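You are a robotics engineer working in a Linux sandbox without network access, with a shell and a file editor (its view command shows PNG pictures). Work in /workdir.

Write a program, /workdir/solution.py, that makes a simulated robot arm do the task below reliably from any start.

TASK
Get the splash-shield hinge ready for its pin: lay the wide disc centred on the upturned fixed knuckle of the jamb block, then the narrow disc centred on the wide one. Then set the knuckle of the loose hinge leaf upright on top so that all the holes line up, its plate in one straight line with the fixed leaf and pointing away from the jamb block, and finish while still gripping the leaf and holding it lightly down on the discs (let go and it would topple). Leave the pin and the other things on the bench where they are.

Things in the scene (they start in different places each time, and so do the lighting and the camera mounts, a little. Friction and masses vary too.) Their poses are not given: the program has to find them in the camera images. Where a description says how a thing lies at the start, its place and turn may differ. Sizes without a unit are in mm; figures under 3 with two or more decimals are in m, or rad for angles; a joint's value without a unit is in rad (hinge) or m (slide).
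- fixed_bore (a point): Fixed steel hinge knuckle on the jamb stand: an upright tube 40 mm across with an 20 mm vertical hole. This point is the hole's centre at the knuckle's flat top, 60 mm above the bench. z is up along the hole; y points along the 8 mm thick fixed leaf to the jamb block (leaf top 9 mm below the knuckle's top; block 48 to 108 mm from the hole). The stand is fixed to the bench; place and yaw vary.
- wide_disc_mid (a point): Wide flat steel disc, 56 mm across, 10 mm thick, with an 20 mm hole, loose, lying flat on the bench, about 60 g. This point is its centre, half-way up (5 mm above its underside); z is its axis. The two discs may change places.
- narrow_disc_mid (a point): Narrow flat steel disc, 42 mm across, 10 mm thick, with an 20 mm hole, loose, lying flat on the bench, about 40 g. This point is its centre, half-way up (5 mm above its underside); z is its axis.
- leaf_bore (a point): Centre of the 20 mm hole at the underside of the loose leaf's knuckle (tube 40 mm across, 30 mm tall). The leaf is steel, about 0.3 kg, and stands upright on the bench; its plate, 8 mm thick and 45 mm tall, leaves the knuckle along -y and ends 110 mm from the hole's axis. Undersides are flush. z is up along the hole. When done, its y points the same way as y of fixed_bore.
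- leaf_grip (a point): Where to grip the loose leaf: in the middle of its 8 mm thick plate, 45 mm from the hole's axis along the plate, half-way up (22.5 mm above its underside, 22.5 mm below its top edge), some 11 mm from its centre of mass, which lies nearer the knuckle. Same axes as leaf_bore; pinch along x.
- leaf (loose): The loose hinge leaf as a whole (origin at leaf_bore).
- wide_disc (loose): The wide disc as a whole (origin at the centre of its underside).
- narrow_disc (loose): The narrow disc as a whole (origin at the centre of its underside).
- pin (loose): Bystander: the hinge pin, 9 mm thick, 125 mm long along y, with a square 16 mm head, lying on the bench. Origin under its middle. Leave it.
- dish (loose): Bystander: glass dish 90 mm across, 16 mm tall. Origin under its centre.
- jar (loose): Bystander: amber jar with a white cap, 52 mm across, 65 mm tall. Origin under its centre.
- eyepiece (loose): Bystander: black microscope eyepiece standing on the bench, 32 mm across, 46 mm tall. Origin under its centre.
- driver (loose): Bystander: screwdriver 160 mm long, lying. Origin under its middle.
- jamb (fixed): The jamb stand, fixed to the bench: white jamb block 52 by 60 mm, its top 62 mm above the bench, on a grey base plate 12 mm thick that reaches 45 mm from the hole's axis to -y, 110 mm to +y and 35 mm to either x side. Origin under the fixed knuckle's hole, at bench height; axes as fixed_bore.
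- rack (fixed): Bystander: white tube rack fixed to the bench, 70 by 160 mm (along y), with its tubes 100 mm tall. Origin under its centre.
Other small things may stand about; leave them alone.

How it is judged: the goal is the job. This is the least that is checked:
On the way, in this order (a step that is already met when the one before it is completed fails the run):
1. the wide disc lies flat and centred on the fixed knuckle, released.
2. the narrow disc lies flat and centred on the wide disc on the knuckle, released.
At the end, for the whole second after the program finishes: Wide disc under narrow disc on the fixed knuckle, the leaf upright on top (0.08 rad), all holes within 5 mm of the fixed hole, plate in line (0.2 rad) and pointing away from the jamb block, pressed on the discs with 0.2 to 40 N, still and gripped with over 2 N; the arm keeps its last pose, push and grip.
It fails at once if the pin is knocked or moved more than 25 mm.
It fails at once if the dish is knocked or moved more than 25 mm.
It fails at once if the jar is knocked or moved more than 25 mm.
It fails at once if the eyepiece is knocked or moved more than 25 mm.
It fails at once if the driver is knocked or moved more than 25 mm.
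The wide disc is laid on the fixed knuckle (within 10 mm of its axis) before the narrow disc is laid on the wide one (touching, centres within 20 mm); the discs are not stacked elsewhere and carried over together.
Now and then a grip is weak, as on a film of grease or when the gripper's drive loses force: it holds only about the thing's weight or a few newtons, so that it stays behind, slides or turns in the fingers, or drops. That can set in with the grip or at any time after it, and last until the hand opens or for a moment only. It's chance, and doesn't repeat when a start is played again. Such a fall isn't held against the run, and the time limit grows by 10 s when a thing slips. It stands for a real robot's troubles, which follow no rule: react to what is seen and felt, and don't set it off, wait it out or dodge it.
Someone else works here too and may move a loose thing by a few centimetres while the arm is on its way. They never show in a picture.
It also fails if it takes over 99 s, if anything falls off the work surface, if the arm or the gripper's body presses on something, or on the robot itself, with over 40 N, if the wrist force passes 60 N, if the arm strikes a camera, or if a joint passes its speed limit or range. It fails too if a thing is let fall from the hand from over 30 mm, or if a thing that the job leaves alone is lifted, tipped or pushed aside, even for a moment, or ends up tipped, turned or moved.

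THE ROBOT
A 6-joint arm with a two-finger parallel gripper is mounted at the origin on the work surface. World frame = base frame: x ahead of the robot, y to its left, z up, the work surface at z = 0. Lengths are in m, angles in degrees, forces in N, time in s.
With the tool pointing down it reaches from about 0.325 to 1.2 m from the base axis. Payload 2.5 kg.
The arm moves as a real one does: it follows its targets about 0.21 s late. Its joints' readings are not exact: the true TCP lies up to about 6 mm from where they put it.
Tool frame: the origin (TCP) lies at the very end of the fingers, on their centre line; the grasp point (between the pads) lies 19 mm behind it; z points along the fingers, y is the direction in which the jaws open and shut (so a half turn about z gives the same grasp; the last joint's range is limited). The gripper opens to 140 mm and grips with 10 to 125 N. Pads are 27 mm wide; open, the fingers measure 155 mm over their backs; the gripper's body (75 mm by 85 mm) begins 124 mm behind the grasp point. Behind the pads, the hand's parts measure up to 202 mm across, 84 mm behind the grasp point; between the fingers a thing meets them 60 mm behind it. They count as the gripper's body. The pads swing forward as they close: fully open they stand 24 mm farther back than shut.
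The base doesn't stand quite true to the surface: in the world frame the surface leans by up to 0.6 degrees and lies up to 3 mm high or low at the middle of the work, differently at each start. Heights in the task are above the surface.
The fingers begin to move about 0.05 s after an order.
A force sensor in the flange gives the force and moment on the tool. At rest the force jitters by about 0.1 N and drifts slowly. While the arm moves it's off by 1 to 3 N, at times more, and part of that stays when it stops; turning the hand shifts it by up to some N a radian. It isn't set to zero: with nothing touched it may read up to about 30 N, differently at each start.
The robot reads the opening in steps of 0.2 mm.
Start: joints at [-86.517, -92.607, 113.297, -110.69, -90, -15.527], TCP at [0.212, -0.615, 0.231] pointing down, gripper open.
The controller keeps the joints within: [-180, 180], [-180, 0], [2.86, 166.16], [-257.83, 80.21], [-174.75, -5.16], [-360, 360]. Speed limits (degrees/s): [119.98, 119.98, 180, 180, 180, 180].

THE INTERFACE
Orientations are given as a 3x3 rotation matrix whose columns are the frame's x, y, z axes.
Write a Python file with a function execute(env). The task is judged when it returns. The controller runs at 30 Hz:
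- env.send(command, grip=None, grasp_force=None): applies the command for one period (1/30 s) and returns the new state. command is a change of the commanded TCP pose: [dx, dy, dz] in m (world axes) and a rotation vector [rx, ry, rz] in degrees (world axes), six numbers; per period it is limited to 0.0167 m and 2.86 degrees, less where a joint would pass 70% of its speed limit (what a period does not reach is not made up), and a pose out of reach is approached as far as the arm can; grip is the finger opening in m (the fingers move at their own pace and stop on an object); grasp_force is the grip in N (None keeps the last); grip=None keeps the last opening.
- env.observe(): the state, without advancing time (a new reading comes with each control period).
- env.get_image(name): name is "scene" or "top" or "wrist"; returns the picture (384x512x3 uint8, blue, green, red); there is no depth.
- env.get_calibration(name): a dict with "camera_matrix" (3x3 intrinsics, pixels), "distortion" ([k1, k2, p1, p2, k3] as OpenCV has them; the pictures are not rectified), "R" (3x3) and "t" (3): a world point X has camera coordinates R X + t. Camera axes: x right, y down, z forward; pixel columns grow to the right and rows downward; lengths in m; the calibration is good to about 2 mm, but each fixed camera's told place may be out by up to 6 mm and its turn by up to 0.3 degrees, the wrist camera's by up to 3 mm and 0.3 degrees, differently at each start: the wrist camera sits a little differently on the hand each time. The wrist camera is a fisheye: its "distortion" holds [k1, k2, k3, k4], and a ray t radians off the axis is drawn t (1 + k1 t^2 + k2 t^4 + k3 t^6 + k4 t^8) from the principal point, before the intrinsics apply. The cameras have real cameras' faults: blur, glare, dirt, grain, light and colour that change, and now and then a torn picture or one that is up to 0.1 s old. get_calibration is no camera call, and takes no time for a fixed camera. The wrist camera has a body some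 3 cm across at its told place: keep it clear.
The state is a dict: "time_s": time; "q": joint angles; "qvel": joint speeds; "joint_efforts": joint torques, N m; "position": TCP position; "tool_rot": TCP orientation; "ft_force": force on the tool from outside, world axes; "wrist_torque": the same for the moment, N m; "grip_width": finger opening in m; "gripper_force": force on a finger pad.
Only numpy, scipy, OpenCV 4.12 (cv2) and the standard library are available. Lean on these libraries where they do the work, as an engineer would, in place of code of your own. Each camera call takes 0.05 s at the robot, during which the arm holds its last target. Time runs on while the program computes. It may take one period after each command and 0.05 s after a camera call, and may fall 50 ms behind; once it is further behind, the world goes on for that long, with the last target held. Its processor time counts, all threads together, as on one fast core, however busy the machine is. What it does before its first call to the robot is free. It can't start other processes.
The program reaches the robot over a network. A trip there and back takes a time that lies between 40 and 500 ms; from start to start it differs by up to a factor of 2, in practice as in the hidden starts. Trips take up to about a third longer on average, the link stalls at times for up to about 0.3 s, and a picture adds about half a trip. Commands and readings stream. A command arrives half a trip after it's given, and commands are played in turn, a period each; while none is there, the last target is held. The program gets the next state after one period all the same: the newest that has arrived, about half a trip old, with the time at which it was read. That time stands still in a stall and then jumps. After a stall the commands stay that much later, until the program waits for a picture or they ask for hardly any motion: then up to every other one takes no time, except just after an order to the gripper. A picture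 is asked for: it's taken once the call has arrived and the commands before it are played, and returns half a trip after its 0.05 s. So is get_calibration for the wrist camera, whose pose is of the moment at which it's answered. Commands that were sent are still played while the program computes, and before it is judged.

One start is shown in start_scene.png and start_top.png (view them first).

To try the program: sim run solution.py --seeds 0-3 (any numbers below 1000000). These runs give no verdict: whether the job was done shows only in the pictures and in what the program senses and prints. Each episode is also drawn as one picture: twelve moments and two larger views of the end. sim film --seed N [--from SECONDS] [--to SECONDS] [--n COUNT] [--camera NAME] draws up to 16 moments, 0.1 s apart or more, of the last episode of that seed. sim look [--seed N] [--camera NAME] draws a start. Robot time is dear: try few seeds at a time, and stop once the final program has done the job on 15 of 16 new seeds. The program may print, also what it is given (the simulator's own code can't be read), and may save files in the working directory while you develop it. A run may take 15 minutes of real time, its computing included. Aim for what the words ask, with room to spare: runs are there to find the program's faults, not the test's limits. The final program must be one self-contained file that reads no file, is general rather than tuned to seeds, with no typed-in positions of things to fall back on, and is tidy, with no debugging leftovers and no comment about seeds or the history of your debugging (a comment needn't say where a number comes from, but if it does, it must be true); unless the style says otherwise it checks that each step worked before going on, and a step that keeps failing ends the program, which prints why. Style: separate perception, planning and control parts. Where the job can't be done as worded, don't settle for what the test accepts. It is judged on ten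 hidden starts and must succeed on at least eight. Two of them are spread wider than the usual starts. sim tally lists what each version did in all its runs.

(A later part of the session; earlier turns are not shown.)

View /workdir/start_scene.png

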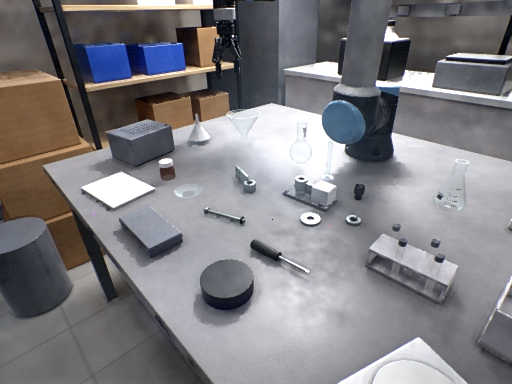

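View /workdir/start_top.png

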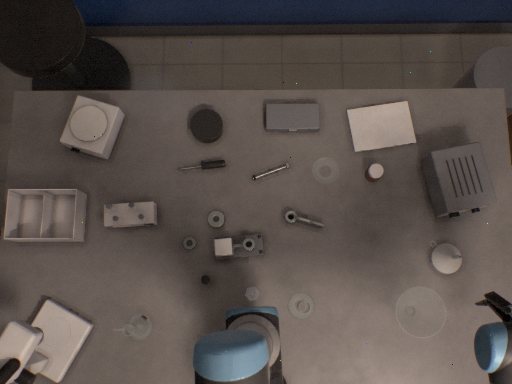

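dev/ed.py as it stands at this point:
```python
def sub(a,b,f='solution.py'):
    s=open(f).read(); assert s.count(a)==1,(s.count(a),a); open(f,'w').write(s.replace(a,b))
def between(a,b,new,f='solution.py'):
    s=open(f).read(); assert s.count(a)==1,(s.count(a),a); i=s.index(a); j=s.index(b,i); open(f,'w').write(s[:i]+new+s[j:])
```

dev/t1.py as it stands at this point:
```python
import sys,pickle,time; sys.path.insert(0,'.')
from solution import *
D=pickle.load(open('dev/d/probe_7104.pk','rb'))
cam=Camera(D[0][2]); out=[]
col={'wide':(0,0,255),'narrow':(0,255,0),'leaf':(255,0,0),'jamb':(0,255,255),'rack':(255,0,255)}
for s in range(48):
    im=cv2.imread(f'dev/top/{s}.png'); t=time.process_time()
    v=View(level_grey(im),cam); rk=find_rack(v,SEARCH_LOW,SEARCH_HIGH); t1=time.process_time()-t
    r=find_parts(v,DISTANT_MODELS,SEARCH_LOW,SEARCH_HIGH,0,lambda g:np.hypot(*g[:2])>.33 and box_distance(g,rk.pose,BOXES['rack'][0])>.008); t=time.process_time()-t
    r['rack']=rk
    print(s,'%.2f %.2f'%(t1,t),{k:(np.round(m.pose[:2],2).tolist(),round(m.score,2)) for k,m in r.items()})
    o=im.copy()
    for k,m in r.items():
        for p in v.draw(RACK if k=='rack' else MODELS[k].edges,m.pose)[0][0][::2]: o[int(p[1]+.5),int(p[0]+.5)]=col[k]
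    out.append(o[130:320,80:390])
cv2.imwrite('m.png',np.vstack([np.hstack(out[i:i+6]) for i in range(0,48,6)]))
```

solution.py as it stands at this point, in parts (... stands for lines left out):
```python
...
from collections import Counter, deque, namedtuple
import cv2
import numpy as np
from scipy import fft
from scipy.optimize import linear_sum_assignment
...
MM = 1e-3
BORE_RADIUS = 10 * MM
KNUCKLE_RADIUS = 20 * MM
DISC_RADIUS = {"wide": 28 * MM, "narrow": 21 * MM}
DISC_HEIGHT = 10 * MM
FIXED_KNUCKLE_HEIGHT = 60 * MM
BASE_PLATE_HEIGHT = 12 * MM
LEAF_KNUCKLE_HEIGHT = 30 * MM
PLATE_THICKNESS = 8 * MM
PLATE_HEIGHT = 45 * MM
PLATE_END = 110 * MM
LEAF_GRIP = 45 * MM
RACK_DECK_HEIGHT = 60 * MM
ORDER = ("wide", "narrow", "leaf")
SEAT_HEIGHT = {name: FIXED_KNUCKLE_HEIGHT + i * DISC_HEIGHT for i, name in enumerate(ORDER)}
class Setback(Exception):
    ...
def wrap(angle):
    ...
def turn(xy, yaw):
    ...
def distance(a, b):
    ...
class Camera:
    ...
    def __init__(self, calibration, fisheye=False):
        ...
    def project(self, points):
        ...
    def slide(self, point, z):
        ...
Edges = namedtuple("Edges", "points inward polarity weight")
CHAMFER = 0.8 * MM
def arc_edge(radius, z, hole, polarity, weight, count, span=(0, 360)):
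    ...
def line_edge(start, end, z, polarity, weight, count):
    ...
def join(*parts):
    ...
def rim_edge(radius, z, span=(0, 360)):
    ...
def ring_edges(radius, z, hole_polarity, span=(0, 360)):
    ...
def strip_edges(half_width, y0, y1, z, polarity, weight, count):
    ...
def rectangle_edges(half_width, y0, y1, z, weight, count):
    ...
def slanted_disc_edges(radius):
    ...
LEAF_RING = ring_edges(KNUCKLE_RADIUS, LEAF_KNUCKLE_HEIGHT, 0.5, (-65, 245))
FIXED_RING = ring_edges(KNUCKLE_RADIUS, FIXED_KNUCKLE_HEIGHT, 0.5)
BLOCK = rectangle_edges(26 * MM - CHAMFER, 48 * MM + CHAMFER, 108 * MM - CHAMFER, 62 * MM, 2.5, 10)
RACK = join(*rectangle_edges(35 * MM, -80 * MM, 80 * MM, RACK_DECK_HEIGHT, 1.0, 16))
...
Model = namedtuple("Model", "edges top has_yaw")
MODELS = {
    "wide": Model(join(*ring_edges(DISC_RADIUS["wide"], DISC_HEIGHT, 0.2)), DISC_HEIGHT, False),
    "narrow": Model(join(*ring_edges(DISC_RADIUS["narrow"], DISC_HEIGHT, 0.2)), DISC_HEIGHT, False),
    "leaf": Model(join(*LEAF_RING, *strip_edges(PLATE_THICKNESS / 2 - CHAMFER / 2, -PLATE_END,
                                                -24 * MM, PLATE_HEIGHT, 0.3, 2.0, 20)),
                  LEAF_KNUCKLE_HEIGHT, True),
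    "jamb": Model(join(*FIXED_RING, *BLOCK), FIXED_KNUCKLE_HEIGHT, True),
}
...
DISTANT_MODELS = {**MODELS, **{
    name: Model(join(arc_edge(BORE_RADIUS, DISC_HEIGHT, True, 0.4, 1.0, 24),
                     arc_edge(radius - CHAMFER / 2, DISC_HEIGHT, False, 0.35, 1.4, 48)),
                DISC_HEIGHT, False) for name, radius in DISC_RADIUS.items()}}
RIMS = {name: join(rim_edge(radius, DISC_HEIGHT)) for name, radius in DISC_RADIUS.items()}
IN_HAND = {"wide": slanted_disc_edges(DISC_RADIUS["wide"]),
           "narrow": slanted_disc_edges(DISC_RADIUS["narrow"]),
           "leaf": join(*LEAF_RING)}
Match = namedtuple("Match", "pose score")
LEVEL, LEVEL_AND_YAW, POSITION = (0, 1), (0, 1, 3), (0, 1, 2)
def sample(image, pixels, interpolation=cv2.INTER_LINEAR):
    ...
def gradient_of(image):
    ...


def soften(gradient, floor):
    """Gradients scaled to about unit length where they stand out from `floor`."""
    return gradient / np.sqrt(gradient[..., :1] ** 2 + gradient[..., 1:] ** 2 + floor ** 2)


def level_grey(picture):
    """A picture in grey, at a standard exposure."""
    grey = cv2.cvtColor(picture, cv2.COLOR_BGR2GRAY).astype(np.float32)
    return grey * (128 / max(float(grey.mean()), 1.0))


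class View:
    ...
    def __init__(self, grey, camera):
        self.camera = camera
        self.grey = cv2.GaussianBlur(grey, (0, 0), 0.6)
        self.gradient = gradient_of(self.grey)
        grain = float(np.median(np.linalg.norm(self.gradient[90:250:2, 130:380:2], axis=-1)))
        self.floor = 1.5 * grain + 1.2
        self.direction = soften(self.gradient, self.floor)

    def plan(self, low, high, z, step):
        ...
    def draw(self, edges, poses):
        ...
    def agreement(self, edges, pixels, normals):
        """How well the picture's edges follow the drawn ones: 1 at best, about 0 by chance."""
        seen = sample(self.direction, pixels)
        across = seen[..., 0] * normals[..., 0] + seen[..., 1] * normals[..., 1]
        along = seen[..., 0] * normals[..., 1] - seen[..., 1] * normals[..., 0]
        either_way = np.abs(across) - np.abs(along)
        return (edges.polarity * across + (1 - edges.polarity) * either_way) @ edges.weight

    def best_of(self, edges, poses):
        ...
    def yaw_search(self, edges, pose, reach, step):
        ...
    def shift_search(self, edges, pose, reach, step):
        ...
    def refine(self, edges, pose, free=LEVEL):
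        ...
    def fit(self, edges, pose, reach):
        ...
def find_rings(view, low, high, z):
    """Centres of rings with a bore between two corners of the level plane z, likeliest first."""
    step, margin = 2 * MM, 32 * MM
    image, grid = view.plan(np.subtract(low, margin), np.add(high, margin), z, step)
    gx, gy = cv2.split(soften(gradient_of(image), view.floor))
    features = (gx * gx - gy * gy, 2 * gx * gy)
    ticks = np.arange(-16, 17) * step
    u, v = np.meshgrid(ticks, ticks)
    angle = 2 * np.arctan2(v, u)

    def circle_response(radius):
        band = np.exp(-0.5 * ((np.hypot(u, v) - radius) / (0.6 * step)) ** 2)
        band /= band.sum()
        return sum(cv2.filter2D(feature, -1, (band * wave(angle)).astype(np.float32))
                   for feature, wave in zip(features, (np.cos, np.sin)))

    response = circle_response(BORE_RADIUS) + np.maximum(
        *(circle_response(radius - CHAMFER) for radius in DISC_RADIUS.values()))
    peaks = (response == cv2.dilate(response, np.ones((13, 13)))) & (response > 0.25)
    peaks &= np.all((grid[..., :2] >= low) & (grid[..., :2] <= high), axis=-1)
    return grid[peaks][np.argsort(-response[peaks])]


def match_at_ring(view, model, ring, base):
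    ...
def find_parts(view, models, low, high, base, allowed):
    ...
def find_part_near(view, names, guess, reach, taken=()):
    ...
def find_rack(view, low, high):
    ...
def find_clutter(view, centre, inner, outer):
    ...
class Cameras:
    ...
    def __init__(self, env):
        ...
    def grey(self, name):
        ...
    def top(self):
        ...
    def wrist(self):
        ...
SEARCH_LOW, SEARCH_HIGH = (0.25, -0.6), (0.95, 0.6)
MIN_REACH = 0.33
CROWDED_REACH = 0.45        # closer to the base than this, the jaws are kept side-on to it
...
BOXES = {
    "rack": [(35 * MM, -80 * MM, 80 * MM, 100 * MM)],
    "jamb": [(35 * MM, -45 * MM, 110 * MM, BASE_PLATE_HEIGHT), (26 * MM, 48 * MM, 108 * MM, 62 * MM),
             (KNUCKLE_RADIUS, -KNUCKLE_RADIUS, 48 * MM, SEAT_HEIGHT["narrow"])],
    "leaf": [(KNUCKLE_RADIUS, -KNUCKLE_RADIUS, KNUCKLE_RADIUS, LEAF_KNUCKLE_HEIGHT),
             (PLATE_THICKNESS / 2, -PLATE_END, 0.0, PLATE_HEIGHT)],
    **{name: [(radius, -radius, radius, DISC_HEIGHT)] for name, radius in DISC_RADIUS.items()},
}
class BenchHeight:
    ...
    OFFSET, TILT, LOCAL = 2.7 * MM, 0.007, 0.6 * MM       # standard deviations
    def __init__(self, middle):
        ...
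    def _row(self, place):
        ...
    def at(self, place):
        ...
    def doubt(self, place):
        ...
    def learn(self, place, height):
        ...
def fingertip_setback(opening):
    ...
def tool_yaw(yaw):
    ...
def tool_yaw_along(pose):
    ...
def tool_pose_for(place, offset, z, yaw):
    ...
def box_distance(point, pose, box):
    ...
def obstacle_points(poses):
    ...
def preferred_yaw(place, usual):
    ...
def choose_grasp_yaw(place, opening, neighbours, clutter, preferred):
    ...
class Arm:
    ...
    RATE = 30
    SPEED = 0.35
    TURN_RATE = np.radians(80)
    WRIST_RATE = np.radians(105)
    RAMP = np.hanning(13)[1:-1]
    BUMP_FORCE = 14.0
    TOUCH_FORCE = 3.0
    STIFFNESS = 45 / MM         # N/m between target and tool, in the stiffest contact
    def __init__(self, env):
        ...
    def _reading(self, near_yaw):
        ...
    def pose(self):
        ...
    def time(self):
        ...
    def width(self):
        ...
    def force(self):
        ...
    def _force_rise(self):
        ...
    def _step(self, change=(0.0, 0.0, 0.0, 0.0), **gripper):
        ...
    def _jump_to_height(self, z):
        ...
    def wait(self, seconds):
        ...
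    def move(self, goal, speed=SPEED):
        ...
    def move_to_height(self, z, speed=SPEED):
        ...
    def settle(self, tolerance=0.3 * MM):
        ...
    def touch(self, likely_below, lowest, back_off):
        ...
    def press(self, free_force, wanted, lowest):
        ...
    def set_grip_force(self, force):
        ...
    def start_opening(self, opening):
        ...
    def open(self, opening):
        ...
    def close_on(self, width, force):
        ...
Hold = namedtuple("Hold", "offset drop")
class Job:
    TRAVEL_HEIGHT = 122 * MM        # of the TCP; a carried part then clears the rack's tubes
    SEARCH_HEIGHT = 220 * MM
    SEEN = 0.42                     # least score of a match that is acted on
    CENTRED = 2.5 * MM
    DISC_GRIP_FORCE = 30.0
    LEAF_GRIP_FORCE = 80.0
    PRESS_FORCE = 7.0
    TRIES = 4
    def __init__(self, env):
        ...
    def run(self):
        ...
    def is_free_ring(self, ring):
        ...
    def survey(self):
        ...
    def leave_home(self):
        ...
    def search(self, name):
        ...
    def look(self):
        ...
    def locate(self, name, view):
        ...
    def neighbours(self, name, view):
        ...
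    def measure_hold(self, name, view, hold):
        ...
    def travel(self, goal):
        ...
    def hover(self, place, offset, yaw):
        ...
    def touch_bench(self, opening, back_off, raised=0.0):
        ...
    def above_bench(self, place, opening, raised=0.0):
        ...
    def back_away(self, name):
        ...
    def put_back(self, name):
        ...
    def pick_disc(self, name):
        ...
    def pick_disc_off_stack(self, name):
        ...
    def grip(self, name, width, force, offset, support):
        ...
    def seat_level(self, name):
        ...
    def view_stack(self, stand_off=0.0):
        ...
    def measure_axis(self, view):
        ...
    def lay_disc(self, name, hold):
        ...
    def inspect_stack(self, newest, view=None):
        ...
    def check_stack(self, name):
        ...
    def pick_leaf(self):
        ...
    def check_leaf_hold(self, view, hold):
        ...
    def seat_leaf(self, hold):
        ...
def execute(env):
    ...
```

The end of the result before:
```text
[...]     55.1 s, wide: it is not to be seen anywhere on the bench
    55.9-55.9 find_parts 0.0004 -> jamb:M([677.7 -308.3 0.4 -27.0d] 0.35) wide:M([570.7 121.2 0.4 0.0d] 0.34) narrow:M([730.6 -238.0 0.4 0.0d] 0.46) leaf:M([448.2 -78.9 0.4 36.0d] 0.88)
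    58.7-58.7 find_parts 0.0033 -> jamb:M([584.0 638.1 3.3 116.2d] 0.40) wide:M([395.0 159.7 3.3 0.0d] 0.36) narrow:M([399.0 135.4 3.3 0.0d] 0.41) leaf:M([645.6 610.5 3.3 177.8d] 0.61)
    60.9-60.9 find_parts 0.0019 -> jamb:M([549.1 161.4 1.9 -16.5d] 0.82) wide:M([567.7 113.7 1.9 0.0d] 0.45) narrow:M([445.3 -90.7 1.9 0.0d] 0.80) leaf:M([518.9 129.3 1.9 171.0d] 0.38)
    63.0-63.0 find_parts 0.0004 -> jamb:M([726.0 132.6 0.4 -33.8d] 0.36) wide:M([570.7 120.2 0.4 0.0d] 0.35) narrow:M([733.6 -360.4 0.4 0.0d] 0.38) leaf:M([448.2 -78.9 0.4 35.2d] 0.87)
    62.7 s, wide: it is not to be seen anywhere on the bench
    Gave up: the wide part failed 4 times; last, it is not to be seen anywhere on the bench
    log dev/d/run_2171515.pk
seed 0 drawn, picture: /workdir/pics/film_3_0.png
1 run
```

```bash
cd /workdir; cat > dev/lg.py <<'E'
import sys,pickle; sys.path.insert(0,'/workdir')
from solution import *
np.set_printoptions(precision=4,suppress=True,linewidth=160)
def load(f):
    """views: list of (time, colour picture, View, state, labels)"""
    L=pickle.load(open(f,'rb')); out=[]; ims=[]; cal=None; mount=None
    for e in L:
        if e[0]=='c' and e[1]=='wrist': cal=e[2]
        if e[0]=='i' and e[1]=='wrist': ims.append(e[2])
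        if e[0]=='t' and out: out[-1]['lab'].append(e[1]+' '+e[4])
        if e[0]=='o' and cal is not None:
            s=e[1]; Rt=s['tool_rot']
            if mount is None:
                c=Camera(cal); mount=(c.R@Rt,Rt.T@(c.centre-s['position']))
            if ims:
                R=mount[0]@Rt.T; t=-R@(s['position']+Rt@mount[1])
                g=np.median([level_grey(i) for i in ims],0)
                out.append(dict(t=s['time_s'],im=np.median(ims,0).astype(np.uint8),ims=ims,v=View(g,Camera({**cal,'R':R,'t':t},True)),s=s,lab=[])); ims=[]
    return L,out
def sheet(tiles,n,f='m.png'):
    while len(tiles)%n: tiles.append(tiles[0]*0)
    cv2.imwrite(f,np.vstack([np.hstack(tiles[i:i+n]) for i in range(0,len(tiles),n)]))
if __name__=='__main__':
    L,V=load(sys.argv[1]); a,b=map(float,sys.argv[2:4]); T=[]
    for w in V:
        if a<=w['t']<=b:
            t=cv2.resize(w['im'][105:255,190:340],None,fx=3.2,fy=3.2,interpolation=cv2.INTER_CUBIC)
            cv2.putText(t,'%.1f n%d'%(w['t'],len(w['ims'])),(5,20),0,.7,(0,0,255),2); T.append(t)
    sheet(T,4)
E
python3 dev/lg.py dev/d/run_2171515.pk 0 40
```

View /workdir/m.png

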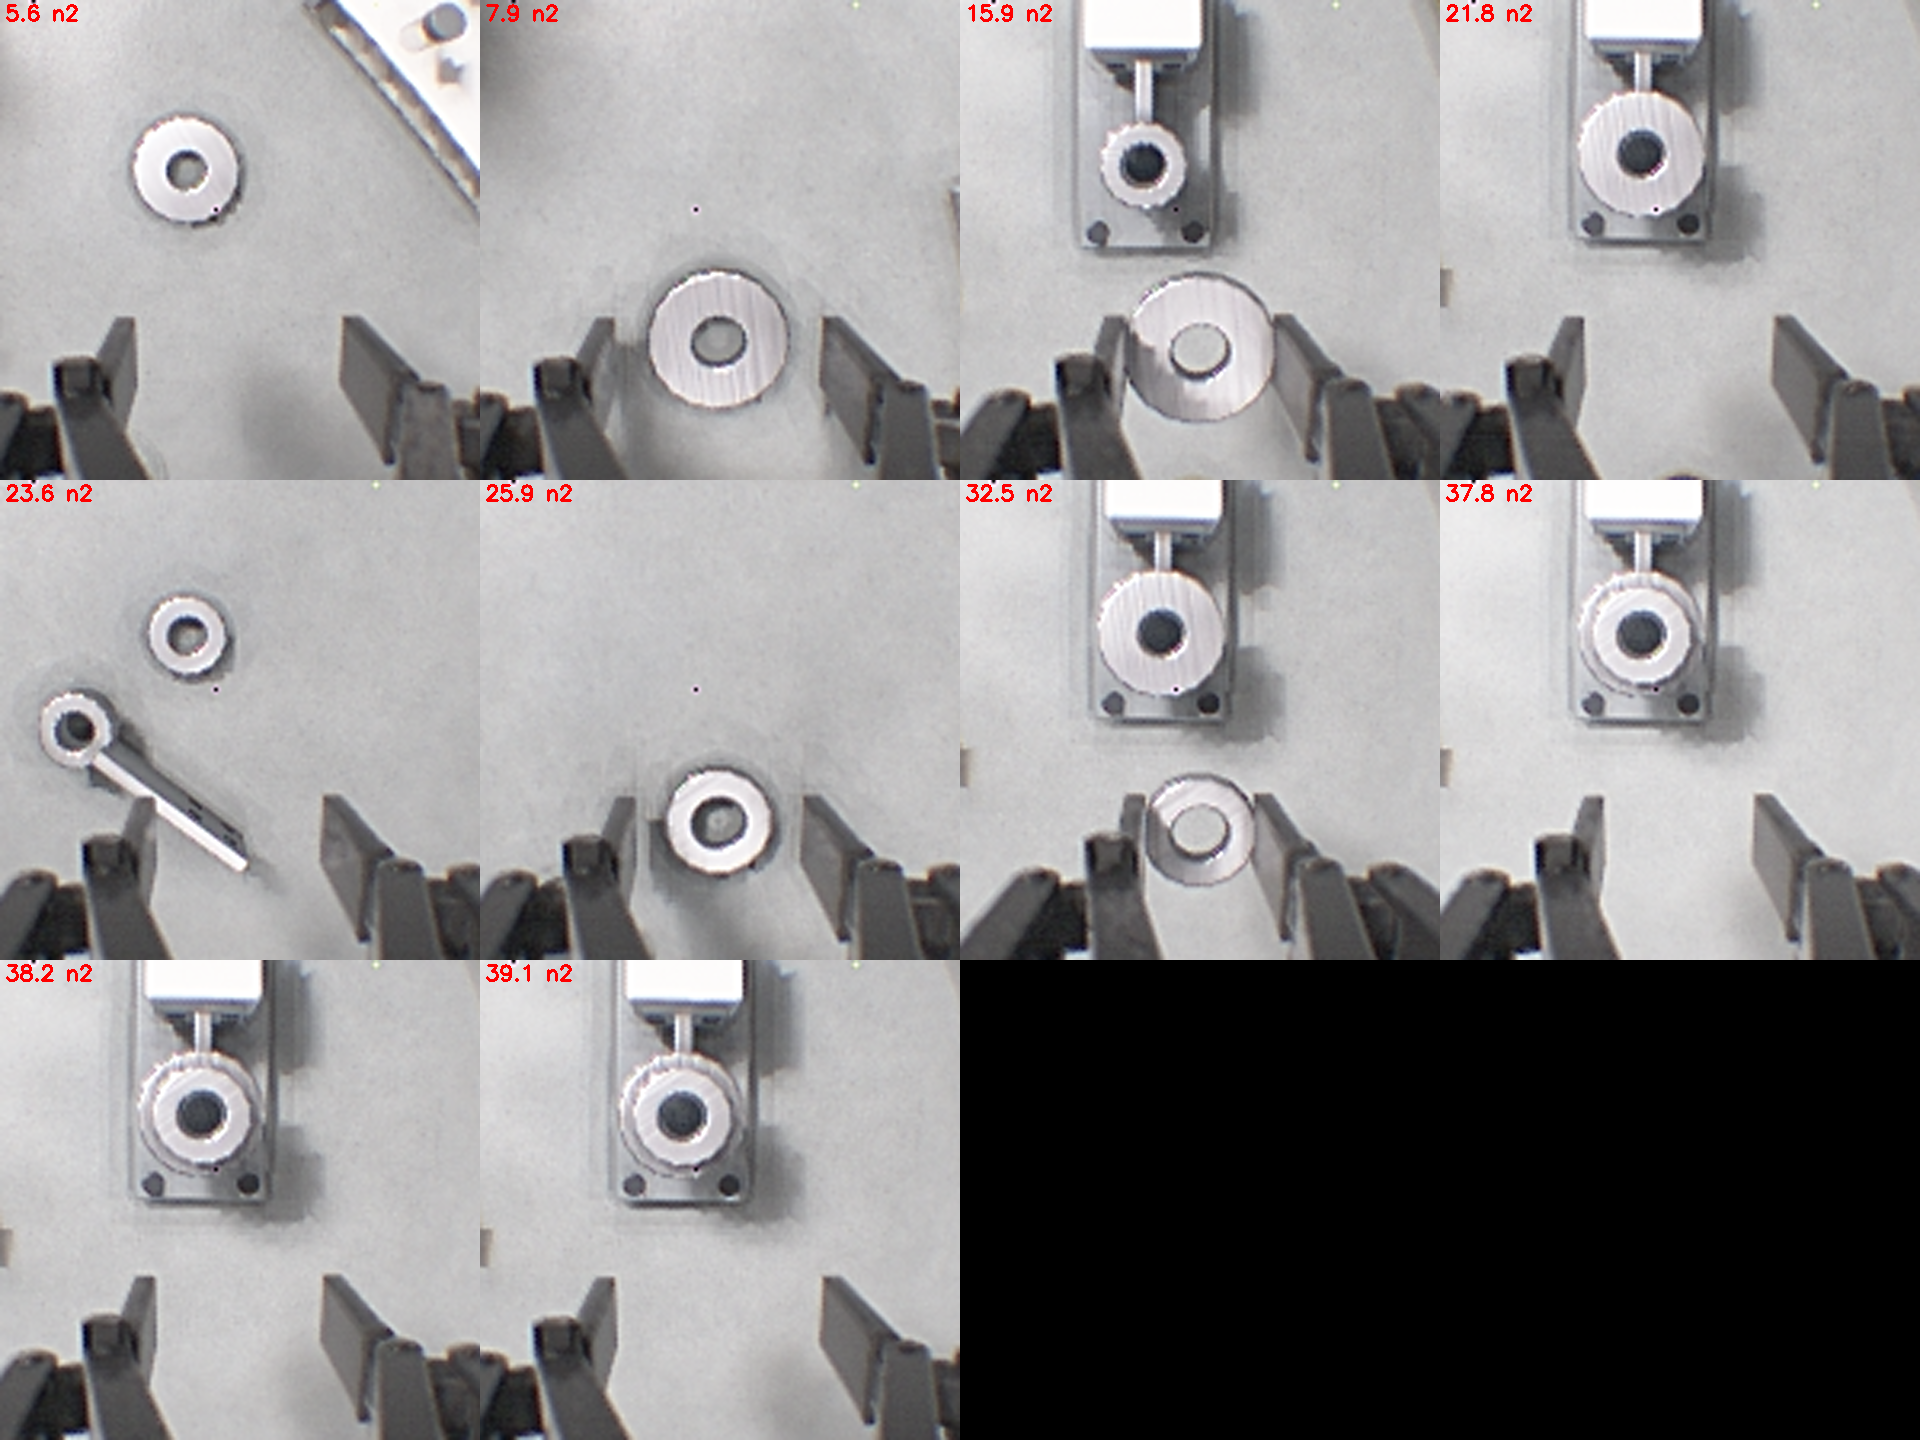

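```bash
cd /workdir; cat > dev/e2.py <<'E'
from ed import *
sub('''def level_grey(''','''def orientation(gradient, floor, blur):
    """Edge directions as doubled-angle vectors, so that steps and thin lines count alike."""
    gx, gy = cv2.split(gradient)
    tensor = cv2.GaussianBlur(np.dstack([gx * gx - gy * gy, 2 * gx * gy, gx * gx + gy * gy]), (0, 0), blur)
    return tensor[..., :2] / (tensor[..., 2:] + floor ** 2)


def level_grey(''')
sub('''        self.direction = soften(self.gradient, self.floor)
''','''        self.field = np.dstack([soften(self.gradient, self.floor),
                                orientation(self.gradient, self.floor, 0.7 if camera.fisheye else 0.4)])
''')
between("        seen = sample(self.direction, pixels)","        return (edges.polarity",'''        seen = sample(self.field, pixels)
        nx, ny = normals[..., 0], normals[..., 1]
        across = seen[..., 0] * nx + seen[..., 1] * ny
        either_way = seen[..., 2] * (nx * nx - ny * ny) + seen[..., 3] * (2 * nx * ny)
''')
sub('''    gx, gy = cv2.split(soften(gradient_of(image), view.floor))
    features = (gx * gx - gy * gy, 2 * gx * gy)
''','''    features = cv2.split(orientation(gradient_of(image), view.floor, 0.4))
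''')
sub("self.grey = cv2.GaussianBlur(grey, (0, 0), 0.6)","self.grey = cv2.GaussianBlur(grey, (0, 0), 0.5)")
E
PYTHONPATH=dev python3 dev/e2.py; python3 dev/t1.py | awk 'NR<4||NR==11||NR==18||NR==38||NR==40||NR==47||NR==44||NR==5||NR==17'
cat > dev/t5.py <<'E'
from lg import *
L,V=load('dev/d/run_2171515.pk')
f=lambda m:'%s %.2f'%(np.round(m.pose[:2]*1e3,1),m.score)
for w in V:
    v=w['v']
    if w['t']>49: break
    print(round(w['t'],1),end=' ')
    if round(w['t']) in (16,22,32,33,38):
        for n,z in (('wide',.062),('narrow',.072)):
            g=np.array([.5505,.159,z,0]); print(n,f(v.fit(RIMS[n],g,.015)),f(v.fit(MODELS[n].edges,g,.015)),end=' | ')
        print('kn',f(v.fit(join(*FIXED_RING),np.array([.5505,.159,.002,0]),.004)),end=' ')
        p=w['s']['position']
        for n in ('wide','narrow'): print('hand',n,f(v.fit(IN_HAND[n],np.r_[p,1.29],.009)),end=' ')
        print()
    else:
        c=v.camera.centre[:2]
        print({k:f(m) for k,m in find_parts(v,MODELS,c-.28,c+.28,.002,lambda r:1).items()})
E
PYTHONPATH=dev python3 dev/t5.py
```

```text
0 0.08 2.29 {'wide': ([0.37, 0.4], 0.97), 'narrow': ([0.52, -0.05], 0.87), 'leaf': ([0.46, -0.08], 0.91), 'jamb': ([0.56, 0.16], 0.86), 'rack': ([0.53, 0.41], 0.91)}
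1 0.06 0.75 {'wide': ([0.47, 0.29], 0.92), 'narrow': ([0.48, 0.05], 0.92), 'leaf': ([0.61, -0.29], 0.93), 'jamb': ([0.69, 0.17], 0.91), 'rack': ([0.53, 0.38], 0.91)}
2 0.06 1.57 {'wide': ([0.49, 0.24], 0.94), 'narrow': ([0.5, -0.02], 0.83), 'leaf': ([0.63, -0.24], 0.85), 'jamb': ([0.6, 0.13], 0.89), 'rack': ([0.53, 0.42], 0.94)}
4 0.07 0.80 {'wide': ([0.48, 0.2], 0.74), 'narrow': ([0.56, 0.04], 0.81), 'leaf': ([0.58, -0.3], 0.88), 'jamb': ([0.66, 0.14], 0.89), 'rack': ([0.62, 0.37], 0.97)}
10 0.06 0.82 {'wide': ([0.49, 0.31], 0.8), 'narrow': ([0.54, 0.02], 0.73), 'leaf': ([0.53, -0.23], 0.91), 'jamb': ([0.68, 0.07], 0.89), 'rack': ([0.63, 0.32], 0.91)}
16 0.08 0.98 {'wide': ([0.42, 0.19], 0.74), 'narrow': ([0.49, -0.08], 0.85), 'leaf': ([0.45, -0.25], 0.92), 'jamb': ([0.68, 0.09], 0.93), 'rack': ([0.59, 0.41], 0.92)}
17 0.06 1.17 {'wide': ([0.49, -0.06], 0.62), 'narrow': ([0.46, 0.23], 0.92), 'leaf': ([0.49, -0.27], 0.79), 'jamb': ([0.58, -0.08], 0.84), 'rack': ([0.61, 0.4], 0.89)}
37 0.07 0.96 {'wide': ([0.55, 0.23], 0.83), 'narrow': ([0.46, -0.06], 0.68), 'leaf': ([0.56, -0.19], 0.83), 'jamb': ([0.59, 0.01], 0.86), 'rack': ([0.66, 0.24], 0.92)}
39 0.07 1.07 {'wide': ([0.51, -0.05], 0.97), 'narrow': ([0.46, 0.4], 0.95), 'leaf': ([0.57, -0.16], 0.92), 'jamb': ([0.54, 0.14], 0.94), 'rack': ([0.55, 0.41], 0.91)}
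43 0.06 0.80 {'wide': ([0.56, 0.22], 0.79), 'narrow': ([0.44, -0.05], 0.83), 'leaf': ([0.46, -0.23], 0.93), 'jamb': ([0.54, -0.08], 0.82), 'rack': ([0.61, 0.36], 0.96)}
46 0.06 0.80 {'wide': ([0.49, 0.4], 0.5), 'narrow': ([0.48, -0.17], 0.76), 'leaf': ([0.54, -0.21], 0.86), 'jamb': ([0.66, 0.03], 0.86), 'rack': ([0.66, 0.29], 0.97)}
Traceback (most recent call last):
  File "/workdir/dev/t5.py", line 1, in <module>
    from lg import *
  File "/workdir/dev/lg.py", line 2, in <module>
    from solution import *
  File "/workdir/solution.py", line 12, in <module>
    import cv2
ModuleNotFoundError: No module named 'cv2'
```

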